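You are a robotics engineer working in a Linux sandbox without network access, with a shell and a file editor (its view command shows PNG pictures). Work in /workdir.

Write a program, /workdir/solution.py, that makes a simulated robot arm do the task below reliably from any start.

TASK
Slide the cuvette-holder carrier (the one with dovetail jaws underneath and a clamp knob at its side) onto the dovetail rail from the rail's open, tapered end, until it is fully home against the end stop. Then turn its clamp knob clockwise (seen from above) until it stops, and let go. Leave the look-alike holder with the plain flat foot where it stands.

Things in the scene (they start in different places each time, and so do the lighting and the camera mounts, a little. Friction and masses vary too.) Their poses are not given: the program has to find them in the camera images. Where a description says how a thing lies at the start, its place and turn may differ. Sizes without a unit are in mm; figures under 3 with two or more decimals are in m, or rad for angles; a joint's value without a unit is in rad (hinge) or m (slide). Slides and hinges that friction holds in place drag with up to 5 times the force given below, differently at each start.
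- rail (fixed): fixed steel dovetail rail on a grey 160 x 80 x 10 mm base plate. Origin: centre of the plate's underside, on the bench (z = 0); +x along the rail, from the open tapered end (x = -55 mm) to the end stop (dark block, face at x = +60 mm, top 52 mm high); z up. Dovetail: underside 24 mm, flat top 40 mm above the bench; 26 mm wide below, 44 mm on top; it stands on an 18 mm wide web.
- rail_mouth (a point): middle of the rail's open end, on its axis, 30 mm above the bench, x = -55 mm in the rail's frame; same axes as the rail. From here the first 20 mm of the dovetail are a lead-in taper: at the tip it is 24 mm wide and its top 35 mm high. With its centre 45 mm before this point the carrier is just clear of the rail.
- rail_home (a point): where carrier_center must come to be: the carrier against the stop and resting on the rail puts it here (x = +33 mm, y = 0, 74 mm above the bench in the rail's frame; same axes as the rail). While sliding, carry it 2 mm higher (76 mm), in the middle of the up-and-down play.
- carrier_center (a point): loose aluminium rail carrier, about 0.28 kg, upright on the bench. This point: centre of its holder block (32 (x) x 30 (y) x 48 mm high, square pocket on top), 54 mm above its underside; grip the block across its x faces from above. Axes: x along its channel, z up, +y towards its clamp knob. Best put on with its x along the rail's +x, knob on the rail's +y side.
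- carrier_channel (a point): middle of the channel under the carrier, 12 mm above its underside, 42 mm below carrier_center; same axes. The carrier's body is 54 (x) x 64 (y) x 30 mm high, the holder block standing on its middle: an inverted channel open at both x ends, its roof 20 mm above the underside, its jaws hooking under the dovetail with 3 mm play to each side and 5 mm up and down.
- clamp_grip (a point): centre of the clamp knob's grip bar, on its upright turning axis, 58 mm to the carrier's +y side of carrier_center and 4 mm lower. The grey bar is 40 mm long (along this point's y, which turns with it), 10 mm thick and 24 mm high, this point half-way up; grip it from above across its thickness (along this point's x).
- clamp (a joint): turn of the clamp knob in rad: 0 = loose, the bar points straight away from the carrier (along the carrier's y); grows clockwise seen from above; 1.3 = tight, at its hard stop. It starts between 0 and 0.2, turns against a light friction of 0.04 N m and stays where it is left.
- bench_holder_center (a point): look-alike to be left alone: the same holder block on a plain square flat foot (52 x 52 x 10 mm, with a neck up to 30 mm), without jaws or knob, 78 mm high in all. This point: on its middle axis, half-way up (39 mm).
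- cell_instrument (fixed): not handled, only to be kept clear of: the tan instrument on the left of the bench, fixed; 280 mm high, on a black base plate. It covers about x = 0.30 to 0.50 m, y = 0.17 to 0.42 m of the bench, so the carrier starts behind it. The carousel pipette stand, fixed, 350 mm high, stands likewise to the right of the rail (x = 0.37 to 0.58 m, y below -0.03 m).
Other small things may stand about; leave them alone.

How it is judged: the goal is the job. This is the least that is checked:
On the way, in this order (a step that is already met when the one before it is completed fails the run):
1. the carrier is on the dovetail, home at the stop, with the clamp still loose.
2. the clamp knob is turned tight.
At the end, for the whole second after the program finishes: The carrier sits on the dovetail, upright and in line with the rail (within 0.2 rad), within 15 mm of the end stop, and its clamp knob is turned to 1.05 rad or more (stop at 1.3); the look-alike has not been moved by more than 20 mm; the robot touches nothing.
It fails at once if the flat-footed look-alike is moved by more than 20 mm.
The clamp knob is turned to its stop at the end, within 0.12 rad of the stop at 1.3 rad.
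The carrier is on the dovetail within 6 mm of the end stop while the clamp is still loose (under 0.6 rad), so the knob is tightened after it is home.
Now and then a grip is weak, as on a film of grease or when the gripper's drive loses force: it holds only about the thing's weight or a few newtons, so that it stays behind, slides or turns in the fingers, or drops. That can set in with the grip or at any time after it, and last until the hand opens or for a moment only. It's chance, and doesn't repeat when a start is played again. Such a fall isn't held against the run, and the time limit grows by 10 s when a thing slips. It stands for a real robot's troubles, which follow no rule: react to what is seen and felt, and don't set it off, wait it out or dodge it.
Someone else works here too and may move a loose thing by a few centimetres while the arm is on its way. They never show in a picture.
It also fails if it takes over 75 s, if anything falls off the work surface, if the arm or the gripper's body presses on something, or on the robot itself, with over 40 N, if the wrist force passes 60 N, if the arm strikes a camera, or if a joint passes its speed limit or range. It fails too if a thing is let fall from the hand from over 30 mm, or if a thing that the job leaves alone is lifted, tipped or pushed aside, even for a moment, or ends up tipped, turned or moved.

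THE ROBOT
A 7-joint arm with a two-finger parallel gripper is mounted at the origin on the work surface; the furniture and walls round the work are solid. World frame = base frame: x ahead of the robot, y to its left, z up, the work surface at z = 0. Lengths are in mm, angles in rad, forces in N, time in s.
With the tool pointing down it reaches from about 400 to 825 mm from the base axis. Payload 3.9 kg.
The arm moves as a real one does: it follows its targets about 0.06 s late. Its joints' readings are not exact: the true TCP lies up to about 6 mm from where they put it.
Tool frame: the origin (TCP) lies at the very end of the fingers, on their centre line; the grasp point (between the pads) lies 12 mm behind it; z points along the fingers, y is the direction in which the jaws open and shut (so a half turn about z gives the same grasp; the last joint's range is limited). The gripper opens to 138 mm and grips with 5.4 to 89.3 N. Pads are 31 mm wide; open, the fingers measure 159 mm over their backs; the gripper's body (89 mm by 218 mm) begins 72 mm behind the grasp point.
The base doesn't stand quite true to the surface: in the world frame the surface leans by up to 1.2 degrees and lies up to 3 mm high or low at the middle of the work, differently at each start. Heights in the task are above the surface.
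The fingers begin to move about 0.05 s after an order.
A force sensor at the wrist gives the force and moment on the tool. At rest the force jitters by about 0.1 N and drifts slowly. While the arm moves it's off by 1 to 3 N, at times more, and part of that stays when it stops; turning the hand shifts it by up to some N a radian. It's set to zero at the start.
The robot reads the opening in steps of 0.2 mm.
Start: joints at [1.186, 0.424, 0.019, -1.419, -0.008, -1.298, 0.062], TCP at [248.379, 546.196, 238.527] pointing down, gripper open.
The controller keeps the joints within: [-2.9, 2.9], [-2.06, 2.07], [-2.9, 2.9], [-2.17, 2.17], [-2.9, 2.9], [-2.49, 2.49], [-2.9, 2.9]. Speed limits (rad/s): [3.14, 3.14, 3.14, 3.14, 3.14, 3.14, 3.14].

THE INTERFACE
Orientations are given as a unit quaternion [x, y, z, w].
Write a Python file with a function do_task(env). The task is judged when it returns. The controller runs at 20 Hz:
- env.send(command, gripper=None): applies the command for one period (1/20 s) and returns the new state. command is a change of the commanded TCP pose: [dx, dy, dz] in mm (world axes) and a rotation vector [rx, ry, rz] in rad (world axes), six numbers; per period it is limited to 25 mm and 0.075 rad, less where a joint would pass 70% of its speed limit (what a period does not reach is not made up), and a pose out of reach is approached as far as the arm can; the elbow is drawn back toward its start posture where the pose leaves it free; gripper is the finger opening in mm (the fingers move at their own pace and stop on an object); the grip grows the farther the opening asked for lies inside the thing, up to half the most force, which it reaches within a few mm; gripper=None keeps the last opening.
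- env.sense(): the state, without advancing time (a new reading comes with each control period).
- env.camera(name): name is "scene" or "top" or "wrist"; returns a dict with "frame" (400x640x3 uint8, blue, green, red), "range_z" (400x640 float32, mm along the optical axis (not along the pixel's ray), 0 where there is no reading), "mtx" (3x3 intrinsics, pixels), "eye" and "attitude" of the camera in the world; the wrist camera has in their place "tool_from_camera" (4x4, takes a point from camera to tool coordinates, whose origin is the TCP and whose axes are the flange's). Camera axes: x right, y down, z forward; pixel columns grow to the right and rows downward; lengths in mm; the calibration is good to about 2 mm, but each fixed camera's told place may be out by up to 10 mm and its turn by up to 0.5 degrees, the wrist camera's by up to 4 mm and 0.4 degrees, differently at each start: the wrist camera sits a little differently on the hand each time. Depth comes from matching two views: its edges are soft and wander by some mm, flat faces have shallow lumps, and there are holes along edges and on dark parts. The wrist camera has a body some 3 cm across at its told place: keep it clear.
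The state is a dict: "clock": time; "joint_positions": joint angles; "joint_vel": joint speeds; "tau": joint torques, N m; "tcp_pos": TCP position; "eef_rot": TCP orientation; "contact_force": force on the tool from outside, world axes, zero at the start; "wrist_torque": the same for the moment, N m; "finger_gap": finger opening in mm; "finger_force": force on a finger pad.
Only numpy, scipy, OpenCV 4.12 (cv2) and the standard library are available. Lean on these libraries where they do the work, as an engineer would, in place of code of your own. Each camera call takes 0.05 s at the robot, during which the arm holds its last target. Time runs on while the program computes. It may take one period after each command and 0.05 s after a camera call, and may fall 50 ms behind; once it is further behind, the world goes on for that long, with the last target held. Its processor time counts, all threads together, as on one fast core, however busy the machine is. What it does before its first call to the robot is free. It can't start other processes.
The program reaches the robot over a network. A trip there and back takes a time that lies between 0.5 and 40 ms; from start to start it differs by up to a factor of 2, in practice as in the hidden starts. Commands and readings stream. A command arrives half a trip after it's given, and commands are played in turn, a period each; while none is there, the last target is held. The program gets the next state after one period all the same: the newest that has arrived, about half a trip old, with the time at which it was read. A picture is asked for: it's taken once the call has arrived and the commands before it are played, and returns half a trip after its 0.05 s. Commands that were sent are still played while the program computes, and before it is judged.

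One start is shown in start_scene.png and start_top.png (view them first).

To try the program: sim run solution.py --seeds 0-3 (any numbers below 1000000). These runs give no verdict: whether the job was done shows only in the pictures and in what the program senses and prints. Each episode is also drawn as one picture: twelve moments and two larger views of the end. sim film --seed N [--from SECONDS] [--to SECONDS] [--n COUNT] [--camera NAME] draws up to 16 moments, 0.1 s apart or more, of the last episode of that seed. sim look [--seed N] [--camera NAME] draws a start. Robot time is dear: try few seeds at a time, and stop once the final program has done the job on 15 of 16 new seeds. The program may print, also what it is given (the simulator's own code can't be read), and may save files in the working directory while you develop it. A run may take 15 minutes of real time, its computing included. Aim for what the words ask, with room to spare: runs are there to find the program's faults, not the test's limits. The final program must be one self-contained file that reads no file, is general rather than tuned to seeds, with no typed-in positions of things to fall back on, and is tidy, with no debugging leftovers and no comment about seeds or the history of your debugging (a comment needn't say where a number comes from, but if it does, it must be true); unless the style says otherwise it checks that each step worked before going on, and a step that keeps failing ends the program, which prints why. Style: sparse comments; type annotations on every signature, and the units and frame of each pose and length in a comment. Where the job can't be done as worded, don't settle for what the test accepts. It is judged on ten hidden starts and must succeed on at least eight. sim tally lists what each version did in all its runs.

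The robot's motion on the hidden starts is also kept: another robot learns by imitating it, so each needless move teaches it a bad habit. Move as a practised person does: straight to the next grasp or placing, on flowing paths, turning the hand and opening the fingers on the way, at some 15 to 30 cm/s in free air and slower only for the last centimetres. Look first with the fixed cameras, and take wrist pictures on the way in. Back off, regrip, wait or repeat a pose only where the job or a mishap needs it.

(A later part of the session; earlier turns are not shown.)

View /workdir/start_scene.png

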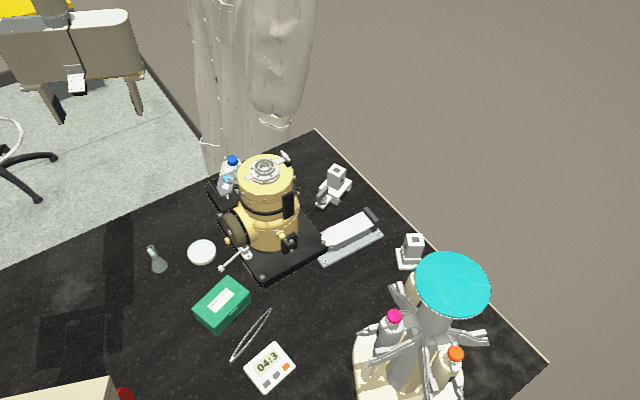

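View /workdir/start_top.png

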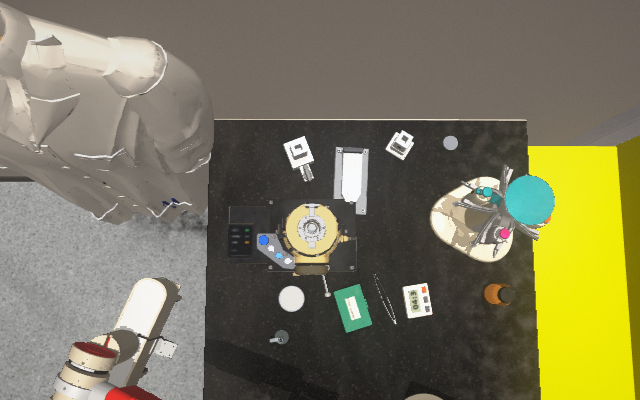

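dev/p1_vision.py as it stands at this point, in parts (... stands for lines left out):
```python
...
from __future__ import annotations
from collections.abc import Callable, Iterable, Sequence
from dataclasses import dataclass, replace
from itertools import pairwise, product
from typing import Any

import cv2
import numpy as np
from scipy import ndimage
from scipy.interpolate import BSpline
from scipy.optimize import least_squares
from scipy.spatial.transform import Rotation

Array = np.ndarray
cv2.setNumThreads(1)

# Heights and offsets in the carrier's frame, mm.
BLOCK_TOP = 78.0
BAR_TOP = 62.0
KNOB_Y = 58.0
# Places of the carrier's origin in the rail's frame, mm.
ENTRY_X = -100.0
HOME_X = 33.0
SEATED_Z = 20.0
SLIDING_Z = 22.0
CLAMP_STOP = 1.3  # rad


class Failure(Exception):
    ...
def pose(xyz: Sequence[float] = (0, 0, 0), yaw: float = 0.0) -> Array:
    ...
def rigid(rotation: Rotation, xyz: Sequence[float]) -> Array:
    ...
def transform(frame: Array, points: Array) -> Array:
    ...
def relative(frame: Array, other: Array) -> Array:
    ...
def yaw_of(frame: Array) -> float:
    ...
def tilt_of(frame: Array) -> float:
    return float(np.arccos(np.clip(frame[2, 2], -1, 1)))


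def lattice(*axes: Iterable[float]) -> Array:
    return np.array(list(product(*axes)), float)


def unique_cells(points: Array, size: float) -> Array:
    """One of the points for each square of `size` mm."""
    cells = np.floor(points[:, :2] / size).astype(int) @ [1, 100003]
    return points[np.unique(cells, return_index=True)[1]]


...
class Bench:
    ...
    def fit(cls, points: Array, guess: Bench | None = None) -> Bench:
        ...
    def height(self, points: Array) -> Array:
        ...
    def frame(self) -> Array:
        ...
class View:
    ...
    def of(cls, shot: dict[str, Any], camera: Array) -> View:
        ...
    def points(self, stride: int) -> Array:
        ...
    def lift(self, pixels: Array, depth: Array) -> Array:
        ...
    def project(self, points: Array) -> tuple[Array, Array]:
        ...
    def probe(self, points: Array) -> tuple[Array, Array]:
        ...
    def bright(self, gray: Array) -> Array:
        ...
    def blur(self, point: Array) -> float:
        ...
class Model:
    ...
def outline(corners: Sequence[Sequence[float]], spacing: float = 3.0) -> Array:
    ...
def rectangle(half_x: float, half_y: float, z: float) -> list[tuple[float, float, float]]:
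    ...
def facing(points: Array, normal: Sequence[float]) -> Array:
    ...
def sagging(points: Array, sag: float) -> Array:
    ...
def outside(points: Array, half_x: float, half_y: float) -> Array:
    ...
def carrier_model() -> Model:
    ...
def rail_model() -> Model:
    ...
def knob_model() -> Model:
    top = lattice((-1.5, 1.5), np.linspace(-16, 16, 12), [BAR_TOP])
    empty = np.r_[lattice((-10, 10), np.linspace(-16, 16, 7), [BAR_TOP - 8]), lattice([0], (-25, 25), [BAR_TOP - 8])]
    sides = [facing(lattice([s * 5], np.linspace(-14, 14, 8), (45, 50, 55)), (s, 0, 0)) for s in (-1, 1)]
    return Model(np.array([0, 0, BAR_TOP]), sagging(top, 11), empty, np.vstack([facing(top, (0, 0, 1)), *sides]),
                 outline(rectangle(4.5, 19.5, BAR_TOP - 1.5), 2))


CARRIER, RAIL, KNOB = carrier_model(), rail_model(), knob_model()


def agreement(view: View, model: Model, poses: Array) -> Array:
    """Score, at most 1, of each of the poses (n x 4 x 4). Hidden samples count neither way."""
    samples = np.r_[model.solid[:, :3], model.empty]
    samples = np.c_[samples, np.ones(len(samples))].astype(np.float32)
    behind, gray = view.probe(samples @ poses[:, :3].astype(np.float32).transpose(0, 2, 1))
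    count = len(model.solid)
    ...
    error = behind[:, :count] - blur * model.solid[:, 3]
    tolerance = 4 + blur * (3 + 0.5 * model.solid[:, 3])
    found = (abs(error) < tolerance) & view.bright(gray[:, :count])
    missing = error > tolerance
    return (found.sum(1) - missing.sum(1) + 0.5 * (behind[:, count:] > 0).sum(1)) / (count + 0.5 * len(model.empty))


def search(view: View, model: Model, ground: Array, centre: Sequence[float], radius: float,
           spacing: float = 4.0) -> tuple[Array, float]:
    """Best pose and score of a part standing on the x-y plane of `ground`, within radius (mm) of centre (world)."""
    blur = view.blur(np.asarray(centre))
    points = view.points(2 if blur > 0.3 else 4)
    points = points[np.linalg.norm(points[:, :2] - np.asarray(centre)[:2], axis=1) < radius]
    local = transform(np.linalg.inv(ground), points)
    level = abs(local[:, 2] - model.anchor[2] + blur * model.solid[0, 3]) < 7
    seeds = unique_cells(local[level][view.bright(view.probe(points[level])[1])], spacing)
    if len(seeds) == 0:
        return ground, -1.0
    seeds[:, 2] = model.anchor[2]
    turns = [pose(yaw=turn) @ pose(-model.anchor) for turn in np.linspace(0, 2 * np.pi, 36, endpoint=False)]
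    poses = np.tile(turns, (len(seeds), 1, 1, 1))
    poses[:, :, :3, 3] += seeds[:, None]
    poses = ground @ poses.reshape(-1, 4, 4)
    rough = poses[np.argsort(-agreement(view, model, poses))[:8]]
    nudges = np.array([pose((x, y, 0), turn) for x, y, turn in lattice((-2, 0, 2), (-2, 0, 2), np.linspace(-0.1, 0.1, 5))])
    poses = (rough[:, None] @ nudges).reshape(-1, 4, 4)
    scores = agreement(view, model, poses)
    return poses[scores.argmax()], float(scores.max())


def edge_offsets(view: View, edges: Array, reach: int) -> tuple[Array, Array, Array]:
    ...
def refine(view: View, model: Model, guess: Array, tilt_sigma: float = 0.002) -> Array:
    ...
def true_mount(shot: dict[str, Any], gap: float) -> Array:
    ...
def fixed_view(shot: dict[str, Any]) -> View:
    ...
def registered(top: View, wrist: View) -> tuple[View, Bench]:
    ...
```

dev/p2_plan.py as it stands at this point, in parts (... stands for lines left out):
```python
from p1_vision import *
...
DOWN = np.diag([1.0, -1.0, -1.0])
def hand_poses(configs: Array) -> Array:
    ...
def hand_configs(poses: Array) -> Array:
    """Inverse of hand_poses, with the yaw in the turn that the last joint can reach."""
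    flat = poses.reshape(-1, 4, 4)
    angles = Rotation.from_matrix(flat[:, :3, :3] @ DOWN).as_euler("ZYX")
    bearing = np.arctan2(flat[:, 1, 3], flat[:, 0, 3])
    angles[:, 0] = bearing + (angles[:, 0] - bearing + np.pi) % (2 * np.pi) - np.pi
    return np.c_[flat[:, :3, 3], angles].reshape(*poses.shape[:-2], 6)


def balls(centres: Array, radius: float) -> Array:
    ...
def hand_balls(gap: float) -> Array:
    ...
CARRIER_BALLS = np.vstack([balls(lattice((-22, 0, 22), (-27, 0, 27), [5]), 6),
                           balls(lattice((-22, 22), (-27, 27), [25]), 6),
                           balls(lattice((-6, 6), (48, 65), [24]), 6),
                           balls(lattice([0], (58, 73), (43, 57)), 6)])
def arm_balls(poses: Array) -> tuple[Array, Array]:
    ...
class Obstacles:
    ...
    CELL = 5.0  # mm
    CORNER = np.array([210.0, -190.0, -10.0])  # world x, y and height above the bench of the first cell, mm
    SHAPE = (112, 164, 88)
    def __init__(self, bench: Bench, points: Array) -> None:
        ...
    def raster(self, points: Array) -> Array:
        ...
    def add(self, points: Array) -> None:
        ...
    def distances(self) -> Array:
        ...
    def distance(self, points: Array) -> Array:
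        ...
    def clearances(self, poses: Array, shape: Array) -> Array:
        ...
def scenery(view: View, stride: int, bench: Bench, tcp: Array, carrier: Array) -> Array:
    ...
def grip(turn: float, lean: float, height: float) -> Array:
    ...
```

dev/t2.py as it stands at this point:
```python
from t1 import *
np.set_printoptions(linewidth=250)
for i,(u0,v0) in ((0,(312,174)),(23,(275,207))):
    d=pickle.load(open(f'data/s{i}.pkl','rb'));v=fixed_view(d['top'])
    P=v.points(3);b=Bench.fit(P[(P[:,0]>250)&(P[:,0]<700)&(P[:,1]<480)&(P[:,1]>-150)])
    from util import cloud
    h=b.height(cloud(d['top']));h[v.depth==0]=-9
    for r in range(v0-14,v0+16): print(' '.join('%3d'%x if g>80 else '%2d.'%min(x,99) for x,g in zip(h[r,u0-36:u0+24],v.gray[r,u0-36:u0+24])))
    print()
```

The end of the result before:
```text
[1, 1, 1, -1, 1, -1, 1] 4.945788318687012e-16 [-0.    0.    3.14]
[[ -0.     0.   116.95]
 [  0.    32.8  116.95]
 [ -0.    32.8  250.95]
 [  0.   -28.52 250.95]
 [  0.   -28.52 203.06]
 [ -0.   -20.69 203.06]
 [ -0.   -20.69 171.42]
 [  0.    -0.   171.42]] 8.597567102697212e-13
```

```bash
cd /workdir; export OMP_NUM_THREADS=1 OPENBLAS_NUM_THREADS=1
python - <<'E'
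f='dev/p1_vision.py';s=open(f).read()
def rep(a,b):
    global s
    assert a in s,a
    s=s.replace(a,b)
rep("ENTRY_X = -100.0","ENTRY_X = -92.0")
rep("HOME_X = 33.0","SAFE_X = -15.0  # from here on it can be let go\nHOME_X = 33.0")
rep("from scipy.optimize import least_squares","from scipy.optimize import minimize")
rep("CARRIER, RAIL, KNOB = carrier_model(), rail_model(), knob_model()","""CARRIER, RAIL, KNOB = carrier_model(), rail_model(), knob_model()
HOLDER = replace(CARRIER, solid=CARRIER.solid[CARRIER.solid[:, 2] == BLOCK_TOP],
                 edges=CARRIER.edges[CARRIER.edges[:, 2] == BLOCK_TOP])""")
rep("""def search(view: View, model: Model, ground: Array, centre: Sequence[float], radius: float,
           spacing: float = 4.0) -> tuple[Array, float]:
    \"\"\"Best pose and score of a part standing on the x-y plane of `ground`, within radius (mm) of centre (world).\"\"\"
    blur = view.blur(np.asarray(centre))
    points = view.points(2 if blur > 0.3 else 4)
    points = points[np.linalg.norm(points[:, :2] - np.asarray(centre)[:2], axis=1) < radius]
    local = transform(np.linalg.inv(ground), points)
""","""def best_of(view: View, model: Model, poses: Array, tilt_sigma: float = 0.002) -> tuple[Array, float]:
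    \"\"\"The pose that agrees best with the view, refined, and its score.\"\"\"
    found = refine(view, model, poses[agreement(view, model, poses).argmax()], tilt_sigma)
    return found, float(agreement(view, model, found[None])[0])


def nudges(xs: Iterable[float], ys: Iterable[float], turns: Iterable[float]) -> Array:
    return np.array([pose((x, y, 0), turn) for x, y, turn in product(xs, ys, turns)])


def search(view: View, model: Model, ground: Array, points: Array, spacing: float = 4.0) -> tuple[Array, float]:
    \"\"\"Pose and score of a part that stands on the x-y plane of `ground`, among some of the view's points.\"\"\"
    blur = view.blur(points.mean(0)) if len(points) else 0.0
    local = transform(np.linalg.inv(ground), points)
""")
rep("""    nudges = np.array([pose((x, y, 0), turn) for x, y, turn in lattice((-2, 0, 2), (-2, 0, 2), np.linspace(-0.1, 0.1, 5))])
    poses = (rough[:, None] @ nudges).reshape(-1, 4, 4)
    scores = agreement(view, model, poses)
    return poses[scores.argmax()], float(scores.max())
""","""    poses = rough[:, None] @ nudges((-2, 0, 2), (-2, 0, 2), np.linspace(-0.1, 0.1, 5))
    return best_of(view, model, poses.reshape(-1, 4, 4))
""")
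rep("def unique_cells(","""def within(points: Array, frame: Array, radius: float) -> Array:
    \"\"\"Which points lie within radius (mm) of a frame's origin, seen from above.\"\"\"
    return np.linalg.norm(points[:, :2] - frame[:2, 3], axis=1) < radius


def unique_cells(""")
open(f,'w').write(s)
E
cat > dev/p2_plan.py <<'E'
from p1_vision import *


# ---------------------------------------------------------------- clearance

# A hand configuration is (x, y, z, yaw, lean, roll): the TCP in the world (mm) and z-y-x Euler angles from
# pointing down. Yaw is the heading of the camera's side; a positive lean tips the hand towards that side.
DOWN = np.diag([1.0, -1.0, -1.0])
METRIC = np.array([1, 1, 1, 200, 300, 300.0])  # mm of travel that a unit of each coordinate counts as


def hand_poses(configs: Array) -> Array:
    flat = configs.reshape(-1, 6)
    poses = np.tile(np.eye(4), (len(flat), 1, 1))
    poses[:, :3, :3] = Rotation.from_euler("ZYX", flat[:, 3:]).as_matrix() @ DOWN
    poses[:, :3, 3] = flat[:, :3]
    return poses.reshape(*configs.shape[:-1], 4, 4)


def hand_configs(poses: Array) -> Array:
    """Inverse of hand_poses, with the yaw in the turn that the last joint can reach."""
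    flat = poses.reshape(-1, 4, 4)
    angles = Rotation.from_matrix(flat[:, :3, :3] @ DOWN).as_euler("ZYX")
    bearing = np.arctan2(flat[:, 1, 3], flat[:, 0, 3])
    angles[:, 0] = bearing + (angles[:, 0] - bearing + np.pi) % (2 * np.pi) - np.pi
    return np.c_[flat[:, :3, 3], angles].reshape(*poses.shape[:-2], 6)


def balls(centres: Array, radius: float) -> Array:
    return np.c_[centres, np.full(len(centres), radius)]


def hand_balls(gap: float) -> Array:
    """Rows of centre (tool frame) and radius, mm, that cover the hand at a finger opening."""
    rim = np.array([(18 * np.sin(a), side * (79 + 18 * np.cos(a)), z)
                    for a in (-1.57, -0.8, 0, 0.8, 1.57) for side in (-1, 1) for z in (-108, -186)])
    return np.vstack([
        balls(lattice((-10.5, 10.5), (-gap / 2 - 5, gap / 2 + 5), (-5, -20, -40, -70)), 6),  # fingers
        balls(lattice([0], (-gap / 2 - 22, gap / 2 + 22), [-99]), 18),  # finger slides
        balls(lattice([0], np.linspace(-79, 79, 7), (-126, -148, -170)), 31),  # body
        balls(np.r_[rim, lattice((-18, 18), np.linspace(-47, 47, 4), [-108])], 13),  # its edges
        balls(np.array([(-43.0, -5, -108)]), 17),  # connector
        balls(np.array([(81.0, -10, -184), (50, -10, -184)]), 22),  # wrist camera
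        balls(lattice([0], [0], (-215, -250, -285)), 32)])  # flange


# Rows of centre (carrier frame) and radius, mm.
BAR_BALLS = balls(lattice([0], (58, 73), (43, 50, 57)), 5.5)
CARRIER_BALLS = np.vstack([balls(lattice((-22, 0, 22), (-27, 0, 27), [5]), 6),
                           balls(lattice((-22, 22), (-27, 27), [25]), 6),
                           balls(lattice((-7, 7), (48, 65), [24]), 6), BAR_BALLS])


def arm_model(poses: Array) -> tuple[Array, Array]:
    """For TCP poses: world centres (mm) of balls of 46 mm radius along the wrist and forearm, and the room
    left before the elbow and the last joint reach their limits, scaled to count like a clearance in mm."""
    wrist = poses[..., :3, 3] - 343 * poses[..., :3, 2]
    forearm = wrist * (1, 1, 0)
    forearm = 0.89 * forearm / np.linalg.norm(forearm, axis=-1, keepdims=True) - (0, 0, 0.45)
    axis = np.cross(forearm, poses[..., :3, 2])
    axis /= np.linalg.norm(axis, axis=-1, keepdims=True)
    last_joint = np.arctan2(np.sum(axis * poses[..., :3, 0], -1), -np.sum(axis * poses[..., :3, 1], -1))
    elbow_room = np.linalg.norm(wrist - (0, 0, 234), axis=-1) - 434
    centres = [wrist + s * axis for s in (0, 30, 62)] + [wrist + 41 * axis - s * forearm for s in (60, 120, 180)]
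    return np.stack(centres, -2), np.stack([elbow_room, 100 * (2.78 - abs(last_joint))], -1)


def block_distance(block: Array, points: Array) -> Array:
    """Signed distance (mm) of world points from a holder block, posed like a carrier, and what is under it."""
    x, y, z = np.moveaxis(transform(np.linalg.inv(block), points), -1, 0)
    x, y, z = abs(x) - 16, abs(y) - 15, z - BLOCK_TOP
    return (np.sqrt(x.clip(0) ** 2 + y.clip(0) ** 2 + z.clip(0) ** 2)
            + np.maximum(np.maximum(x, y), z).clip(max=0))


class Obstacles:
    """A height map of the bench with its signed distance field, and the holder blocks that stand on it."""
    CELL = 5.0  # mm
    CORNER = np.array([210.0, -190.0, -10.0])  # world x, y and height above the bench of the first cell, mm
    SHAPE = (112, 164, 88)

    def __init__(self, bench: Bench, points: Array, blocks: list[Array]) -> None:
        self.bench, self.blocks = bench, blocks
        heights = self.raster(points)
        unseen = np.isinf(heights)
        nearest = ndimage.distance_transform_edt(unseen, return_distances=False, return_indices=True)
        behind_wall = ndimage.maximum_filter(heights, 5)[tuple(nearest)] > 420
        heights = np.maximum(np.where(unseen & behind_wall, 600, heights), 0)
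        self.heights = np.where(unseen, ndimage.grey_closing(heights, size=5), heights)
        self.field = self.distances()

    def raster(self, points: Array) -> Array:
        cells = np.rint((points[:, :2] - self.CORNER[:2]) / self.CELL).astype(int)
        inside = np.all((cells >= 0) & (cells < self.SHAPE[:2]), 1)
        heights = np.full(self.SHAPE[:2], -np.inf)
        np.maximum.at(heights, tuple(cells[inside].T), self.bench.height(points[inside]))
        return heights

    def add(self, points: Array) -> None:
        self.heights = np.maximum(self.heights, self.raster(points))
        self.field = self.distances()

    def distances(self) -> Array:
        levels = self.CORNER[2] + self.CELL * np.arange(self.SHAPE[2])
        above = (levels[:, None, None] - self.heights).astype(np.float32)
        solid = (above <= 0).astype(np.uint8)
        outer = np.array([cv2.distanceTransform(1 - layer, cv2.DIST_L2, 5) for layer in solid]).clip(0, 40)
        inner = np.array([cv2.distanceTransform(layer, cv2.DIST_L2, 5) for layer in solid]).clip(0, 40)
        level = outer ** 2
        squared = level.copy()
        for drop in range(1, 15):
            np.minimum(squared[drop:], level[:-drop] + (drop - 0.5) ** 2, out=squared[drop:])
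        outer = np.minimum(self.CELL * np.sqrt(squared), above)
        return np.where(solid, np.maximum(self.CELL * (1 - inner), above), outer).transpose(1, 2, 0).copy()

    def distance(self, points: Array, standing: Sequence[Array] = ()) -> Array:
        """Signed distance (mm) of world points from the obstacles and from the blocks of standing carriers."""
        flat = points.reshape(-1, 3)
        heights = self.bench.height(flat)
        index = (np.c_[flat[:, :2], heights] - self.CORNER).T / self.CELL
        result = ndimage.map_coordinates(self.field, index, order=1, mode="nearest")
        low = np.flatnonzero(heights < 150)
        for block in (*self.blocks, *standing):
            result[low] = np.minimum(result[low], block_distance(block, flat[low]))
        return result.reshape(points.shape[:-1])

    def gaps(self, poses: Array, shape: Array, standing: Sequence[Array] = ()) -> Array:
        """Clearance (mm) of each ball of `shape`, at each of the poses."""
        centres = shape[:, :3] @ np.swapaxes(poses[..., :3, :3], -1, -2) + poses[..., None, :3, 3]
        return self.distance(centres, standing) - shape[:, 3]

    def clearances(self, poses: Array, shape: Array, standing: Sequence[Array] = ()) -> Array:
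        """For each TCP pose: the clearances (mm) of the balls of `shape` (tool frame) and those of the arm."""
        arm, room = arm_model(poses)
        return np.concatenate([self.gaps(poses, shape, standing), self.distance(arm) - 46, room], -1)


def scenery(view: View, stride: int, bench: Bench, tcp: Array, carrier: Array, blocks: Sequence[Array]) -> Array:
    """World points of a view without the robot, the carrier and the given holder blocks."""
    points = view.points(stride)
    points = points[bench.height(points) < 520]
    halo = 6 + 5 * view.blur(carrier[:3, 3])
    x, y, z = abs(transform(np.linalg.inv(carrier @ pose((0, 0, 40))), points)).T
    own = (x < 27 + halo) & (y < 32 + halo) & (z < 50)
    x, y, z = abs(transform(np.linalg.inv(carrier @ pose((0, 55, 40))), points)).T
    own |= (x < 13 + halo) & (y < 24 + halo) & (z < 32)
    for block in blocks:
        own |= (block_distance(block, points) < halo) & (bench.height(points) > 35)
    x, y, z = transform(np.linalg.inv(tcp), points).T
    own |= (abs(x) < 45) & (abs(y) < 100) & (z < 15) & (z > -200)
    return points[~own]


# ---------------------------------------------------------------- planning

def grip(turn: float, lean: float, height: float) -> Array:
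    """TCP pose in a part's frame with the grasp point on the part's z axis at `height` (mm)."""
    return hand_poses(np.array([0, 0, height, turn, lean, 0])) @ pose((0, 0, 12))


@dataclass(frozen=True)
class Grasp:
    hand: Array  # TCP pose in the part's frame
    width: float  # of the part between the pads, mm
    opening: float  # on the way in and out, mm
    cost: float  # as mm of extra travel


LEANS = np.radians([0, 8, -8, 16, -16, 24, -24, 32, -32, 40, -40])
# The block is taken across its x faces by choice; across its y faces one finger passes between block and knob.
CARRIER_GRASPS = [Grasp(grip(np.radians(turn), lean, 64), width, opening, cost + 250 * lean ** 2 + 40 * abs(lean))
                  for turn, width, opening, cost in ((90, 32, 52, 0), (-90, 32, 52, 30), (0, 30, 42, 80),
                                                     (180, 30, 42, 80)) for lean in LEANS]
# The bar is taken across its thickness by choice, else over its corners or its ends, which turns the hand's body.
KNOB_GRASPS = [Grasp(grip(np.radians(turn + flip), lean, 58), width, width + spare, cost + 250 * lean ** 2 + 40 * abs(lean))
               for turn, width, spare, cost in ((90, 10, 16, 0), (35, 37, 12, 150), (20, 40, 10, 150), (0, 40, 10, 150))
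               for flip in (0, 180) for lean in LEANS[:9]]
# What each way round a tight spot is worth, as mm of extra travel.
REGRASP_COST, REST_COST, REVERSE_COST = 450.0, 750.0, 1500.0


def penalty(clearance: Array) -> Array:
    """What a clearance (mm) costs, as mm of extra travel."""
    return (18 - clearance).clip(0) ** 2 + 30 * (7 - clearance).clip(0) ** 2


def on_rail(rail: Array, x: float, facing: float, z: float = SLIDING_Z) -> Array:
    """Pose of the carrier at x (mm) along the rail; facing is 0, or pi with the knob on the -y side."""
    return rail @ pose((x, 0, z), facing)


@dataclass(frozen=True)
class Leg:
    """What to do with the carrier in one grasp: set it down at `rest` (a pose), or slide it to `end` (mm)."""
    grasp: Grasp
    facing: float
    end: float = HOME_X
    rest: Array | None = None


class Planner:
    """Chooses grasps and paths that keep the hand clear of the instrument, the stand and the wall."""

    def __init__(self, obstacles: Obstacles) -> None:
        self.obstacles = obstacles

    def grasp_costs(self, places: Array, grasps: Sequence[Grasp], standing: Sequence[Array] = ()) -> Array:
        """Penalty of each grasp (last axis) on a part at each of the places (n x 4 x 4)."""
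        costs = np.empty((len(places), len(grasps)))
        for opening in {grasp.opening for grasp in grasps}:
            chosen = [i for i, grasp in enumerate(grasps) if grasp.opening == opening]
            hands = places[:, None] @ np.array([grasps[i].hand for i in chosen])
            costs[:, chosen] = penalty(self.obstacles.clearances(hands, hand_balls(opening), standing).min(-1))
        return costs

    @staticmethod
    def yaws(place: Array, grasps: Sequence[Grasp]) -> Array:
        return hand_configs(place[..., None, :, :] @ np.array([grasp.hand for grasp in grasps]))[..., 3]

    def knob_costs(self, carrier: Array, clamp: float) -> Array:
        """Cost of each of KNOB_GRASPS for turning the knob from `clamp` (rad) to its stop."""
        knobs = np.array([carrier @ pose((0, KNOB_Y, 0), -angle) for angle in np.linspace(clamp, CLAMP_STOP + 0.1, 7)])
        return self.grasp_costs(knobs, KNOB_GRASPS, [carrier]).max(0) + [grasp.cost for grasp in KNOB_GRASPS]

    def knob_grasp(self, carrier: Array, clamp: float, hand_yaw: float) -> Grasp:
        turning = abs(self.yaws(carrier @ pose((0, KNOB_Y, 0), -clamp), KNOB_GRASPS) - hand_yaw)
        return KNOB_GRASPS[np.argmin(self.knob_costs(carrier, clamp) + 50 * turning)]

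    def slide_costs(self, rail: Array, start: float, facing: float) -> tuple[Array, Array]:
        """For each of CARRIER_GRASPS: the cost of finishing the job from `start` (mm), and how far to slide in it."""
        xs = np.linspace(min(start, HOME_X), HOME_X, 14)
        places = np.array([on_rail(rail, x, facing) for x in xs])
        costs = self.grasp_costs(places, CARRIER_GRASPS)
        own = np.array([grasp.cost for grasp in CARRIER_GRASPS])
        home = on_rail(rail, HOME_X, facing, SEATED_Z)
        yaws = self.yaws(home, CARRIER_GRASPS)
        knob_yaws = self.yaws(home @ pose((0, KNOB_Y, 0)), KNOB_GRASPS)
        knob = (self.knob_costs(home, 0.1) + 50 * abs(knob_yaws - yaws[:, None])).min(1)
        second = np.maximum.accumulate(costs[::-1])[::-1] + own + knob
        rest_of_way = REGRASP_COST + (second[:, None] + 50 * abs(yaws - yaws[:, None])).min(-1)
        rest_of_way[xs < max(SAFE_X, start + 10)] = np.inf
        rest_of_way[-1] = knob
        total = np.maximum.accumulate(costs) + rest_of_way
        return total.min(0) + own + penalty(self.obstacles.gaps(places, BAR_BALLS).min()), xs[total.argmin(0)]

    def rests(self, carrier: Array, entry: Array) -> tuple[Array, Array, Array]:
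        """Free poses on the bench, the detour (mm) to each, and the penalty of each carrier grasp there."""
        ground = self.obstacles.bench.frame()
        middle = (carrier[:2, 3] + entry[:2, 3]) / 2
        spots = transform(ground, lattice(*(m + np.arange(-160, 161, 20) for m in middle), [0]))
        spots = spots[self.obstacles.distance(spots + (0, 0, 52)) > 43]
        detour = sum(np.linalg.norm(spots[:, :2] - end[:2, 3], axis=1) for end in (carrier, entry))
        detour -= np.linalg.norm(carrier[:2, 3] - entry[:2, 3])
        keep = np.argsort(detour)[:90]
        turns = np.array([pose(yaw=turn) for turn in np.radians(np.arange(0, 360, 30))])
        places = np.tile(ground @ turns, (len(keep), 1, 1, 1))
        places[..., :3, 3] = spots[keep, None]
        places, detour = places.reshape(-1, 4, 4), np.repeat(detour[keep], len(turns))
        room = self.obstacles.gaps(pose((0, 0, 18)) @ places, CARRIER_BALLS).min(-1)
        bare = self.obstacles.distance(places[:, None, :3, 3] + lattice((-30, 30), (-30, 30), [18])).min(-1)
        free = np.flatnonzero((room > 10) & (bare > 10))[:240]
        if len(free) == 0:
            raise Failure("no free place on the bench to set the carrier down")
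        return places[free], detour[free], self.grasp_costs(places[free], CARRIER_GRASPS)

    def leg_on_rail(self, rail: Array, x: float, facing: float, hand_yaw: float) -> Leg:
        costs, ends = self.slide_costs(rail, x, facing)
        best = np.argmin(costs + 50 * abs(self.yaws(on_rail(rail, x, facing), CARRIER_GRASPS) - hand_yaw))
        return Leg(CARRIER_GRASPS[best], facing, ends[best])

    def leg_from_bench(self, rail: Array, carrier: Array, hand_yaw: float, may_rest: bool) -> Leg:
        """The cheapest way onto the rail. The knob goes on the -y side only if the +y side is blocked."""
        facing = 0.0
        onward, ends = self.slide_costs(rail, ENTRY_X, facing)
        if onward.min() > REVERSE_COST:
            other, other_ends = self.slide_costs(rail, ENTRY_X, np.pi)
            if other.min() + REVERSE_COST < onward.min():
                facing, onward, ends = np.pi, other, other_ends
        entry = on_rail(rail, ENTRY_X, facing)
        start_yaws, entry_yaws = self.yaws(carrier, CARRIER_GRASPS), self.yaws(entry, CARRIER_GRASPS)
        pick = self.grasp_costs(carrier[None], CARRIER_GRASPS)[0] + 50 * abs(start_yaws - hand_yaw)
        direct = pick + 80 * abs(entry_yaws - start_yaws) + onward
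        best = direct.argmin()
        pick += [grasp.cost for grasp in CARRIER_GRASPS]
        if may_rest and direct[best] > pick.min() + onward.min() + REST_COST + 100:
            places, detour, costs = self.rests(carrier, entry)
            yaws = self.yaws(places, CARRIER_GRASPS)
            first = pick + costs + 80 * abs(yaws - start_yaws)
            second = costs + 80 * abs(entry_yaws - yaws) + onward
            total = first + (second[:, None] + 50 * abs(yaws[:, None] - yaws[..., None])).min(-1) + detour[:, None]
            if total.min() + REST_COST < direct[best]:
                place, grasp = np.unravel_index(total.argmin(), total.shape)
                return Leg(CARRIER_GRASPS[grasp], facing, rest=places[place])
        return Leg(CARRIER_GRASPS[best], facing, ends[best])

    def path(self, start: Array, goal: Array, shape: Array, standing: Sequence[Array] = (),
             rises: bool = False, sinks: bool = False, carrying: bool = False) -> Array:
        """Hand configurations along a short, smooth, clear curve between two of them.

        It leaves straight up if it `rises` and arrives straight down if it `sinks`. When carrying, it stays
        low and keeps its lean.
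        """
        count, margin = 7, 20.0
        knots = np.r_[[0] * 3, np.linspace(0, 1, count - 2), [1] * 3]
        basis = BSpline.design_matrix(np.linspace(0, 1, 30), knots, 3).toarray()
        line = start + np.convolve(knots[1:-1], np.ones(3) / 3, "valid")[:, None] * (goal - start)
        free = np.zeros((count, 6), bool)
        free[1:-1, :4 if carrying else 5] = True
        lowest = np.full((count, 6), -np.inf)
        for row, end, vertical in ((1, start, rises), (-2, goal, sinks)):
            if vertical:
                line[row], free[row] = end + (0, 0, 12, 0, 0, 0), (False, False, True, False, False, False)
                lowest[row, 2] = 0
        steps, bends = np.diff(basis, axis=0), np.diff(basis, 2, axis=0)
        height_cost = 0.02 if carrying else 0.0

        def crowding(configs: Array) -> Array:
            clear = self.obstacles.clearances(hand_poses(configs), shape, standing)
            return (0.04 * (margin - clear).clip(0) ** 2 + (8 - clear).clip(0) ** 2).sum(-1) + height_cost * configs[..., 2]

        def control(offsets: Array) -> Array:
            points = line * METRIC
            points[free] += offsets
            return points

        def cost(offsets: Array) -> tuple[float, Array]:
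            points = control(offsets)
            probes = (basis @ points + np.eye(6, k=-1)[:, None]) / METRIC
            crowd = crowding(probes)
            step, bend = steps @ points, bends @ points
            length = np.sqrt(np.sum(step ** 2, 1) + 1)
            slope = basis.T @ np.c_[(crowd[1:] - crowd[0]).T, np.zeros(len(basis))]
            slope += steps.T @ (step / length[:, None]) + 0.4 * bends.T @ bend
            return crowd[0].sum() + length.sum() + 0.2 * np.sum(bend ** 2), slope[free]

        arch = np.array([0, 0.6, 1, 1, 1, 0.6, 0])[:, None]
        guesses = np.array([(arch * (*shift, 0, 0, 0))[free].clip(lowest[free])
                            for shift in lattice((-70, 0, 70, 130), (-70, 0, 70), (0, 50, 110, 190))])
        curves = basis[::2] @ np.array([control(guess) for guess in guesses])
        rough = 2 * crowding(curves / METRIC).sum(1) + np.linalg.norm(np.diff(curves, axis=1), axis=2).sum(1)
        result = minimize(cost, guesses[rough.argmin()], jac=True, method="L-BFGS-B",
                          bounds=[(low, None) for low in lowest[free]], options={"maxfun": 45, "ftol": 1e-4})
        return BSpline(knots, control(result.x) / METRIC, 3)(np.linspace(0, 1, 80))
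E
cat > dev/p3_task.py <<'E'
from p2_plan import *


# ---------------------------------------------------------------- motion

PERIOD = 0.05  # s
FREE_SPEED = 260.0  # mm/s
NEAR_SPEED = 90.0  # mm/s
ACCELERATION = 600.0  # mm/s^2
SQUEEZE = 8.0  # how far inside a part the opening is commanded, mm


def straight(start: Array, goal: Array) -> Array:
    """Configurations about 1 mm apart on a line."""
    return np.linspace(start, goal, int(np.linalg.norm((goal - start) * METRIC)) + 2)


def raised(config: Array, height: float) -> Array:
    return config + (0, 0, height, 0, 0, 0)


def timed(*pieces: tuple[Array, float]) -> Array:
    """TCP poses, one per period, along pieces of path, each given as configurations and top speed (mm/s)."""
    configs = np.vstack([piece for piece, _ in pieces])
    caps = np.concatenate([np.full(len(piece), speed) for piece, speed in pieces])
    travel = np.r_[0, np.cumsum(np.linalg.norm(np.diff(configs * METRIC, axis=0), axis=1) + 1e-6)]
    grid, step = np.linspace(0, travel[-1], int(travel[-1] / 2) + 3, retstep=True)
    configs = make_interp_spline(travel, configs, k=1)(grid)
    bend = np.linalg.norm(np.diff(configs[:, :3], 2, axis=0), axis=1) / step ** 2
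    speed = np.interp(grid, travel, caps)
    speed[1:-1] = np.minimum(speed[1:-1], np.sqrt(ACCELERATION / (ndimage.uniform_filter1d(bend, 5) + 1e-6)))
    speed[[0, -1]] = 0
    gain = 2 * ACCELERATION * grid
    squared = np.minimum(np.minimum.accumulate(speed ** 2 - gain) + gain,
                         np.minimum.accumulate((speed ** 2 + gain)[::-1])[::-1] - gain)
    speed = np.sqrt(squared.clip(0))
    times = np.r_[0, np.cumsum(2 * step / (speed[1:] + speed[:-1] + 1e-6))]
    clock = np.arange(-PERIOD, times[-1] + 3 * PERIOD, PERIOD).clip(0, times[-1])
    samples = make_interp_spline(times, configs, k=1)(clock)
    return hand_poses(ndimage.uniform_filter1d(samples, 5, axis=0, mode="nearest"))


def difference(to: Array, start: Array) -> Array:
    """Shift (mm) and rotation vector, world axes, from one pose to another."""
    return np.r_[to[:3, 3] - start[:3, 3], Rotation.from_matrix(to[:3, :3] @ start[:3, :3].T).as_rotvec()]


class Robot:
    """Follows TCP poses, trimming out the arm's play with its own readings."""

    def __init__(self, env: Any) -> None:
        self.env = env
        self.state = env.sense()
        self.target = self.previous = self.tcp
        self.trim = np.zeros(6)
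        self.mount = np.eye(4)  # wrist camera in the tool frame

    @property
    def tcp(self) -> Array:
        return rigid(Rotation.from_quat(self.state["eef_rot"]), self.state["tcp_pos"])

    @property
    def config(self) -> Array:
        return hand_configs(self.target)

    @property
    def force(self) -> Array:
        return self.state["contact_force"]

    def step(self, target: Array, gap: float | None = None) -> None:
        self.state = self.env.send(difference(target, self.target) + self.trim, gap)
        # The reading lags the command by about a period and a half.
        error = (difference(self.target, self.tcp) + difference(self.previous, self.tcp)) / 2
        self.trim = 0.16 * error.clip(-6 / METRIC, 6 / METRIC)
        self.previous, self.target = self.target, target

    def hold(self, periods: int, gap: float | None = None) -> None:
        for _ in range(periods):
            self.step(self.target, gap)

    def halt(self) -> None:
        """Take the target back to where the hand is."""
        self.trim = np.zeros(6)
        self.previous = self.tcp
        self.step(self.tcp)

    def follow(self, targets: Array, gap: float | None = None, until: Callable[[], bool] | None = None,
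               yielding: Array | None = None, limit: float = 16.0) -> bool:
        """Follow poses, one per period; stop and return True once `until` holds.

        The hand gives way to forces along the world directions in the rows of `yielding`.
        A force of over `limit` (N) is a Failure.
        """
        rest, give = self.force.copy(), np.zeros(3)
        for target in targets:
            self.step(pose(give) @ target, gap)
            push = self.force - rest
            if until is not None and until():
                self.halt()
                return True
            if np.linalg.norm(push) > limit:
                self.halt()
                raise Failure(f"unexpected contact of {np.linalg.norm(push):.0f} N")
            if yielding is not None:
                along = yielding @ push
                give += (0.06 * (along - along.clip(-3.5, 3.5))).clip(-0.6, 0.6) @ yielding
        return False

    def look(self) -> View:
        shot = self.env.camera("wrist")
        self.state = self.env.sense()
        return View.of(shot, self.tcp @ self.mount)

    def close(self, width: float) -> None:
        """Close the fingers on a part `width` mm wide."""
        for _ in range(20):
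            before = self.state["finger_gap"]
            self.hold(1, width - SQUEEZE)
            if abs(self.state["finger_gap"] - before) < 0.3 and self.state["finger_force"] > 20:
                return

    def open(self, gap: float) -> None:
        for _ in range(12):
            self.hold(1, gap)
            if self.state["finger_gap"] > gap - 4:
                return


# ---------------------------------------------------------------- the job

SEEN = 0.3  # least score of a part that counts as found
HOVER = 22.0  # of the TCP above the block, mm


class Job:
    """The job as a series of steps, each of which starts by looking where the carrier is."""

    def __init__(self, env: Any) -> None:
        self.env, self.robot = env, Robot(env)
        wrist_shot = env.camera("wrist")
        self.robot.mount = true_mount(wrist_shot, self.robot.state["finger_gap"])
        wrist = View.of(wrist_shot, self.robot.tcp @ self.robot.mount)
        top, self.bench = registered(fixed_view(env.camera("top")), wrist)
        ground, points = self.bench.frame(), top.points(2)
        self.rail, rail_score = search(top, RAIL, ground, points, spacing=6)
        self.carrier, carrier_score = search(top, CARRIER, ground, points)
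        if min(rail_score, carrier_score) < SEEN:
            raise Failure("the rail or the carrier is not in the top picture")
        look_alike, score = search(top, HOLDER, ground, points[~within(points, self.carrier, 40)])
        blocks = [look_alike] if score > 0.6 else []
        points = scenery(top, 1, self.bench, self.robot.tcp, self.carrier, blocks)
        heading = self.robot.tcp[:2, 3] / np.linalg.norm(self.robot.tcp[:2, 3])
        arm = (abs(points[:, :2] @ (-heading[1], heading[0])) < 160) & (self.bench.height(points) > 120)
        self.obstacles = Obstacles(self.bench, points[~arm], blocks)
        self.planner = Planner(self.obstacles)
        self.clamp = 0.1  # rad
        self.rested = 0
        self.tight = False

    def run(self) -> None:
        failures = 0
        for _ in range(12):
            try:
                if self.is_home():
                    self.tighten()
                else:
                    self.advance()
            except Failure as failure:
                print(f"{self.robot.state['clock']:.1f} s: {failure}")
                failures += 1
                self.robot.open(max(self.robot.state["finger_gap"], 42))
            if self.tight:
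                return
            if failures > 4 or self.robot.state["clock"] > 68:
                break
        self.back_off()
        raise Failure("too many attempts")

    # Where the carrier is

    def place_on_rail(self) -> tuple[float, float] | None:
        """The carrier's x (mm, rail frame) and facing if it is on the dovetail."""
        place = relative(self.rail, self.carrier)
        x, y, z = place[:3, 3]
        if x > -70 and abs(y) < 9 and 10 < z < SEATED_Z + 8 and abs(place[1, 0]) < 0.3:
            return x, 0.0 if place[0, 0] > 0 else np.pi
        return None

    def is_home(self) -> bool:
        place = self.place_on_rail()
        return place is not None and place[0] > HOME_X - 3.5

    def find_rail(self, view: View) -> None:
        rail, score = best_of(view, RAIL, self.rail @ nudges(*[np.arange(-6, 7, 2)] * 2, [0]))
        if score > 0.2:
            self.rail = rail

    def find_carrier(self, view: View) -> None:
        """Update the pose of the standing carrier and of its knob from a wrist view."""
        points = view.points(4)
        ground = Bench.fit(points[::3], self.bench).frame()
        points = points[within(points, self.carrier, 90)]
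        found, score = search(view, CARRIER, ground, points)
        if within(self.carrier[None, :3, 3], self.rail, 130)[0]:
            found, score = max((found, score), search(view, CARRIER, ground @ pose((0, 0, SEATED_Z)), points),
                               key=lambda result: result[1])
        if score < SEEN:
            raise Failure("the carrier is not upright where it was expected")
        self.carrier = refine(view, CARRIER, found, 0.002 if score > 0.7 else 0.03)

    def find_knob(self, view: View) -> Array:
        """The knob's pose, from a wrist view; also updates the clamp's angle."""
        knob, score = best_of(view, KNOB, self.carrier @ nudges([0], [KNOB_Y], -np.arange(-0.05, 1.45, 0.05)))
        if score < SEEN:
            raise Failure("the knob is not in view")
        self.clamp = -yaw_of(relative(self.carrier, knob))
        return self.carrier @ pose((0, KNOB_Y, 0), -self.clamp)

    def find_held(self, view: View, grasp: Grasp) -> Array:
        """The TCP's pose in the frame of the held carrier, which may have slid or turned between the pads."""
        slips = [pose((x, 0, z - 12)) @ rigid(Rotation.from_rotvec((0, turn, 0)), (0, 0, 12))
                 for x, z, turn in lattice(np.arange(-12, 13, 4), np.arange(-6, 25, 3), np.arange(-0.72, 0.73, 0.08))]
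        carrier, score = best_of(view, CARRIER, self.robot.tcp @ np.array(slips) @ np.linalg.inv(grasp.hand), 0.02)
        self.carrier = carrier
        if score < SEEN:
            raise Failure("the carrier is not in the hand")
        return relative(carrier, self.robot.tcp)

    # Moves of the empty hand

    def hover_over(self, hand: Array) -> Array:
        """Configuration straight above a TCP pose, with the fingers clear of the carrier's block."""
        config = hand_configs(hand)
        return raised(config, self.carrier[2, 3] + BLOCK_TOP + HOVER + 16 * abs(np.sin(config[4])) - config[2])

    def go_to(self, goal: Array, gap: float) -> None:
        """Move to a configuration, first drawing the fingers off the carrier if they are beside it."""
        start = self.robot.config
        rise = self.hover_over(self.robot.target)[2] - 14 - start[2]
        pieces = [(straight(start, raised(start, rise)), 150.0)] if rise > 3 else []
        start = raised(start, rise) if pieces else start
        pieces.append((self.planner.path(start, goal, hand_balls(gap), [self.carrier], rises=bool(pieces)), FREE_SPEED))
        targets = timed(*pieces)
        clear = int(np.argmax(targets[:, 2, 3] >= start[2] - 1))
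        self.robot.follow(targets[:clear])
        self.robot.follow(targets[clear:], gap)
        self.robot.hold(2)

    def take(self, hand: Array, grasp: Grasp) -> None:
        """From the hover, go down to a TCP pose and close the fingers."""
        start, goal = self.robot.config, hand_configs(hand)
        lined_up = raised(goal, start[2] - goal[2] - 14)
        self.robot.follow(timed((straight(start, lined_up), 120.0), (straight(lined_up, goal), NEAR_SPEED)),
                          grasp.opening, limit=10)
        self.robot.close(grasp.width)
        if abs(self.robot.state["finger_gap"] - grasp.width) > 4:
            raise Failure(f"the fingers closed to {self.robot.state['finger_gap']:.1f} mm, not {grasp.width} mm")

    def back_off(self) -> None:
        start = self.robot.config
        self.robot.follow(timed((straight(start, self.hover_over(self.robot.target)), 150.0)))
        self.robot.hold(1)

    # Bringing the carrier home

    def choose_leg(self) -> Leg:
        place, hand_yaw = self.place_on_rail(), self.robot.config[3]
        if place is not None:
            return self.planner.leg_on_rail(self.rail, *place, hand_yaw)
        return self.planner.leg_from_bench(self.rail, self.carrier, hand_yaw, may_rest=self.rested < 2)

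    def advance(self) -> None:
        """Take the carrier and bring it as far towards home as one grasp can."""
        leg, expected = self.choose_leg(), self.carrier
        self.go_to(self.hover_over(self.carrier @ leg.grasp.hand), leg.grasp.opening)
        view = self.robot.look()
        self.find_carrier(view)
        if self.place_on_rail() is not None:
            self.find_rail(view)
            if self.is_home():
                return
        if np.linalg.norm(difference(self.carrier, expected) * (1, 1, 1, 80, 80, 80)) > 12:
            leg = self.choose_leg()
            hover = self.hover_over(self.carrier @ leg.grasp.hand)
            if np.linalg.norm((hover - self.robot.config)[3:]) > 0.5:
                return
        seen = scenery(view, 2, self.bench, self.robot.tcp, self.carrier, self.obstacles.blocks)
        self.take(self.carrier @ leg.grasp.hand, leg.grasp)
        self.obstacles.add(seen)
        if self.place_on_rail() is not None:
            self.slide(leg, self.find_held(self.robot.look(), leg.grasp))
        elif leg.rest is not None:
            self.rested += 1
            self.set_down(leg.rest, self.carry(pose((0, 0, 14)) @ leg.rest, leg.grasp, sinks=True))
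        else:
            self.carry(on_rail(self.rail, ENTRY_X, leg.facing), leg.grasp, sinks=False)
            self.slide(leg, self.line_up(leg))
        self.robot.open(leg.grasp.opening)

    def carry(self, goal: Array, grasp: Grasp, sinks: bool) -> Array:
        """Lift the carrier and bring it to a pose. Returns the TCP's pose in the carrier's frame."""
        held = grasp.hand
        start = self.robot.config
        lifted = raised(start, 14)
        shape = np.r_[hand_balls(grasp.width), np.c_[transform(np.linalg.inv(held), CARRIER_BALLS[:, :3]), CARRIER_BALLS[:, 3]]]
        path = self.planner.path(lifted, hand_configs(goal @ held), shape, rises=True, sinks=sinks, carrying=True)
        targets = timed((straight(start, lifted), 50.0), (path, FREE_SPEED))
        aloft = int(np.argmax(targets[:, 2, 3] >= lifted[2] - 1))
        self.robot.follow(targets[:aloft])
        held = self.find_held(self.robot.look(), grasp)
        if np.linalg.norm(difference(held, grasp.hand) * (1, 1, 1, 50, 50, 50)) > 6:
            self.lower(held)
            raise Failure("the carrier slipped as it was lifted")
        if self.robot.follow(targets[aloft:], until=lambda: self.robot.state["finger_gap"] < grasp.width - 4):
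            self.carrier = self.robot.tcp @ np.linalg.inv(held)
            raise Failure("the carrier fell from the hand")
        return held

    def lower(self, held: Array) -> None:
        """Put the carrier down where it is."""
        carrier = self.robot.tcp @ np.linalg.inv(held)
        ground = self.bench.frame()
        x, y, _ = relative(ground, carrier)[:3, 3]
        self.set_down(ground @ pose((x, y, 0), yaw_of(carrier)), held)

    def set_down(self, place: Array, held: Array) -> None:
        start, goal = self.robot.config, hand_configs(place @ held)
        rest = self.robot.force[2]
        self.robot.follow(timed((straight(start, raised(goal, 4)), 60.0), (straight(raised(goal, 4), raised(goal, -5)), 25.0)),
                          until=lambda: self.robot.force[2] - rest > 5.5)
        self.carrier = place

    def line_up(self, leg: Leg) -> Array:
        """Measure rail and carrier in one picture before the rail's mouth. Returns the TCP's pose on the carrier."""
        self.robot.hold(2)
        for _ in range(3):
            view = self.robot.look()
            self.find_rail(view)
            held = self.find_held(view, leg.grasp)
            entry = on_rail(self.rail, ENTRY_X, leg.facing)
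            if np.linalg.norm(difference(held, leg.grasp.hand) * (1, 1, 1, 50, 50, 50)) < 6:
                return held
            raise Failure("slip")

    def slide(self, leg: Leg, held: Array) -> None:
        """Slide the held carrier along the rail to the leg's end; at home, until the stop is felt."""
        def along(x: float, z: float = SLIDING_Z) -> Array:
            return hand_configs(on_rail(self.rail, x, leg.facing, z) @ held)

        def place() -> float:
            return relative(self.rail, self.robot.tcp @ np.linalg.inv(held))[0, 3]

        axis, rest = self.rail[:3, 0], self.robot.force.copy()
        home = leg.end > HOME_X - 1
        first = min(place() + 6, leg.end - 7)
        pieces = [(straight(self.robot.config, along(first)), 40.0),
                  (straight(along(first), along(leg.end - 6)), 70.0),
                  (straight(along(leg.end - 6), along(leg.end + (6 if home else 0), SEATED_Z + 0.5)), 18.0 if home else 40.0)]
        self.robot.follow(timed(*pieces), yielding=self.rail[:3, 1:3].T, limit=30,
                          until=lambda: (rest - self.robot.force) @ axis > (6 if place() > HOME_X - 4 else 18))
        self.carrier = on_rail(self.rail, min(place(), HOME_X), leg.facing, SEATED_Z)
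        if place() < leg.end - 5:
            raise Failure(f"the carrier jammed {HOME_X - place():.0f} mm before the stop")

    # Tightening the clamp

    def tighten(self) -> None:
        grasp = self.planner.knob_grasp(self.carrier, self.clamp, self.robot.config[3])
        self.go_to(self.hover_over(self.carrier @ pose((0, KNOB_Y, 0), -self.clamp) @ grasp.hand), grasp.opening)
        view = self.robot.look()
        self.find_carrier(view)
        self.find_rail(view)
        if not self.is_home():
            raise Failure("the carrier is not at the stop")
        knob = self.find_knob(view)
        self.take(knob @ grasp.hand, grasp)
        self.turn(knob, grasp)
        self.robot.open(grasp.opening)
        self.back_off()
        view = self.robot.look()
        self.find_carrier(view)
        self.find_rail(view)
        self.find_knob(view)
        if self.clamp < CLAMP_STOP - 0.08:
            raise Failure(f"the knob stands at {self.clamp:.2f} rad")
        self.tight = True

    def turn(self, knob: Array, grasp: Grasp) -> None:
        """Turn the held knob clockwise about its axis until its stop is felt."""
        def arc(start: float, end: float) -> Array:
            return hand_configs(np.array([knob @ pose(yaw=-angle) @ grasp.hand for angle in np.linspace(start, end, 30)]))

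        def moment() -> float:
            lever = (self.robot.tcp @ (0, 0, -SENSOR_Z, 1))[:3] - knob[:3, 3]
            return (self.robot.state["wrist_torque"] - torque + np.cross(lever / 1000, self.robot.force - force))[2]

        force, torque = self.robot.force.copy(), self.robot.state["wrist_torque"].copy()
        left = max(CLAMP_STOP - self.clamp - 0.05, 0.02)
        self.robot.follow(timed((arc(0, left), 220.0), (arc(left, left + 0.4), 70.0)), yielding=np.eye(3), limit=30,
                          until=lambda: moment() > 0.5)


SENSOR_Z = 260.0


def do_task(env: Any) -> None:
    try:
        Job(env).run()
    except Failure as failure:
        print(f"Giving up: {failure}")
E
sed -i 's/from scipy.interpolate import BSpline/from scipy.interpolate import BSpline, make_interp_spline/' dev/p1_vision.py
cat > dev/t8.py <<'E'
from p3_task import *
import pickle,time,sys
np.set_printoptions(precision=2,suppress=True,linewidth=200)
class Fake:
    def __init__(s,i): s.d=pickle.load(open(f'data/s{i}.pkl','rb'))
    def sense(s): return s.d['s']
    def camera(s,n): return s.d[n]
def desc(g): return np.degrees(hand_configs(pose((1,0,0))@g.hand)[3:5]).round().astype(int)
def pstat(j,p,shape,st=()):
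    c=j.obstacles.clearances(hand_poses(p),shape,st);return f'[min {c[:,:len(hand_balls(3))].min():.0f}/{c[8:-8].min():.0f} zmax {p[:,2].max():.0f} len {np.linalg.norm(np.diff(p[:,:3],axis=0),axis=1).sum():.0f}/{np.linalg.norm(p[0,:3]-p[-1,:3]):.0f} T {len(timed((p,260)))*.05:.1f}]'
if __name__=='__main__':
  for i in map(int,sys.argv[1:]) if sys.argv[1:] else range(30):
    t=time.process_time();j=Job(Fake(i));print(f'{i:2d} init {time.process_time()-t:.2f} nb {len(j.obstacles.blocks)}')
    while not j.is_home():
        t=time.process_time();leg=j.choose_leg();t1=time.process_time();g=leg.grasp
        hov=j.hover_over(j.carrier@g.hand);s=j.robot.config
        if s[2]<200: s=j.hover_over(j.robot.target)
        p=j.planner.path(s,hov,hand_balls(g.opening),[j.carrier]);t2=time.process_time()
        o=f'   {desc(g)} choose {t1-t:.2f} path {t2-t1:.2f} '+pstat(j,p,hand_balls(g.opening))+' pick %.0f'%j.obstacles.clearances(j.carrier@g.hand,hand_balls(g.opening)).min()
        if j.place_on_rail() is None:
            goal=pose((0,0,14))@leg.rest if leg.rest is not None else on_rail(j.rail,ENTRY_X,leg.facing)
            shape=np.r_[hand_balls(g.width), np.c_[transform(np.linalg.inv(g.hand), CARRIER_BALLS[:, :3]), CARRIER_BALLS[:, 3]]]
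            p=j.planner.path(raised(hand_configs(j.carrier@g.hand),14),hand_configs(goal@g.hand),shape,rises=True,sinks=leg.rest is not None,carrying=True);o+=' carry'+pstat(j,p,shape)+'%.2f'%(time.process_time()-t2)
        if leg.rest is not None: j.carrier=leg.rest;j.rested+=1;o+=f' REST {leg.rest[:2,3].round()}'
        else:
            x0=ENTRY_X if j.place_on_rail() is None else j.place_on_rail()[0];pl=np.array([on_rail(j.rail,x,leg.facing) for x in np.linspace(x0,leg.end,20)])
            o+=f' slide to {leg.end:.0f} cl {j.obstacles.clearances(pl@g.hand,hand_balls(g.opening)).min():.0f} bar {j.obstacles.gaps(pl,BAR_BALLS).min():.0f}'+(' REVERSED' if leg.facing else '');j.carrier=on_rail(j.rail,leg.end,leg.facing,20)
        j.robot.target=j.carrier@g.hand;print(o)
    g=j.planner.knob_grasp(j.carrier,.1,j.robot.config[3]);print('   knob',desc(g),'%.0f'%j.obstacles.clearances(np.array([j.carrier@pose((0,58,0),-a)@g.hand for a in np.linspace(.1,1.4,14)]),hand_balls(g.opening),[j.carrier]).min())
E
python dev/t8.py
```

```text
 0 init 0.40 nb 0
   [ 0 -8] choose 0.01 path 0.03 [min 17/17 zmax 238 len 473/469 T 2.9] pick 28 carry[min 17/17 zmax 117 len 240/202 T 1.7]0.03 slide to 33 cl 18 bar 18
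   knob [35 -8] 4
 1 init 0.29 nb 1
   [90 16] choose 0.02 path 0.03 [min 16/16 zmax 232 len 455/443 T 2.8] pick 15 carry[min 15/13 zmax 120 len 245/133 T 2.2]0.06 slide to -5 cl 23 bar 5 REVERSED
   [180  -8] choose 0.01 path 0.01 [min 32/32 zmax 125 len 4/4 T 2.0] pick 27 slide to 33 cl 26 bar 23 REVERSED
   knob [-145   -8] 5
 2 init 0.31 nb 1
   [90  0] choose 0.01 path 0.03 [min 18/18 zmax 232 len 461/459 T 3.0] pick 19 carry[min 15/15 zmax 145 len 378/315 T 3.0]0.05 slide to 33 cl 20 bar 20
   knob [90  0] 16
 3 init 0.36 nb 1
   [-90  -8] choose 0.02 path 0.01 [min 25/26 zmax 238 len 280/280 T 2.7] pick 7 carry[min 14/11 zmax 196 len 539/292 T 3.2]0.07 slide to 33 cl 9 bar 37 REVERSED
   knob [-90   0] 16
 4 init 0.30 nb 1
   [180 -16] choose 0.04 path 0.04 [min -3/17 zmax 238 len 415/379 T 2.9] pick -3 carry[min -2/8 zmax 220 len 425/67 T 3.5]0.08 REST [566. 302.]
   [-180   16] choose 0.02 path 0.03 [min 5/20 zmax 105 len 19/7 T 1.3] pick 10 carry[min -10/20 zmax 221 len 381/158 T 2.5]0.05 slide to 4 cl -10 bar 20 REVERSED
   [-90  -8] choose 0.01 path 0.03 [min 4/19 zmax 133 len 36/4 T 2.0] pick 17 slide to 33 cl 14 bar 37 REVERSED
   knob [-90   0] 16
 5 init 0.28 nb 1
   [-180    0] choose 0.02 path 0.04 [min 15/17 zmax 238 len 467/460 T 2.7] pick 13 carry[min 13/15 zmax 107 len 316/236 T 3.0]0.07 REST [439.  58.]
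   [90  0] choose 0.01 path 0.01 [min 43/43 zmax 98 len 0/0 T 1.9] pick 34 carry[min 37/19 zmax 85 len 58/33 T 1.4]0.05 slide to 33 cl 15 bar 32
   knob [90 -8] 14
 6 init 0.28 nb 1
   [ 0 24] choose 0.03 path 0.03 [min 11/16 zmax 238 len 434/415 T 2.8] pick 7 carry[min 2/10 zmax 211 len 450/245 T 2.7]0.05 REST [357.  94.]
   [90  8] choose 0.02 path 0.01 [min 21/21 zmax 118 len 7/7 T 1.9] pick 17 carry[min 19/19 zmax 97 len 142/111 T 2.5]0.09 slide to 33 cl 22 bar 39 REVERSED
   knob [-90   0] 16
 7 init 0.34 nb 1
   [-180    0] choose 0.04 path 0.01 [min 29/29 zmax 238 len 340/340 T 2.0] pick 13 carry[min 19/14 zmax 108 len 99/44 T 1.7]0.04 REST [549. 386.]
   [-90   0] choose 0.02 path 0.06 [min 17/17 zmax 148 len 97/0 T 2.0] pick 16 carry[min 16/15 zmax 159 len 448/308 T 2.9]0.06 slide to 33 cl 7 bar 40 REVERSED
   knob [-90   8] 15
 8 init 0.30 nb 1
   [90 16] choose 0.01 path 0.03 [min 16/16 zmax 238 len 545/539 T 3.0] pick 19 carry[min 17/17 zmax 123 len 313/275 T 2.1]0.04 slide to 33 cl 18 bar 36
   knob [90  0] 16
 9 init 0.28 nb 1
Traceback (most recent call last):
  File "/workdir/dev/t8.py", line 15, in <module>
    t=time.process_time();leg=j.choose_leg();t1=time.process_time();g=leg.grasp
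                              ~~~~~~~~~~~~^^
  File "/workdir/dev/p3_task.py", line 270, in choose_leg
    return self.planner.leg_from_bench(self.rail, self.carrier, hand_yaw, may_rest=self.rested < 2)
           ~~~~~~~~~~~~~~~~~~~~~~~~~~~^^^^^^^^^^^^^^^^^^^^^^^^^^^^^^^^^^^^^^^^^^^^^^^^^^^^^^^^^^^^^
  File "/workdir/dev/p2_plan.py", line 286, in leg_from_bench
    places, detour, costs = self.rests(carrier, entry)
                            ~~~~~~~~~~^^^^^^^^^^^^^^^^
  File "/workdir/dev/p2_plan.py", line 263, in rests
    raise Failure("no free place on the bench to set the carrier down")
p1_vision.Failure: no free place on the bench to set the carrier down
```

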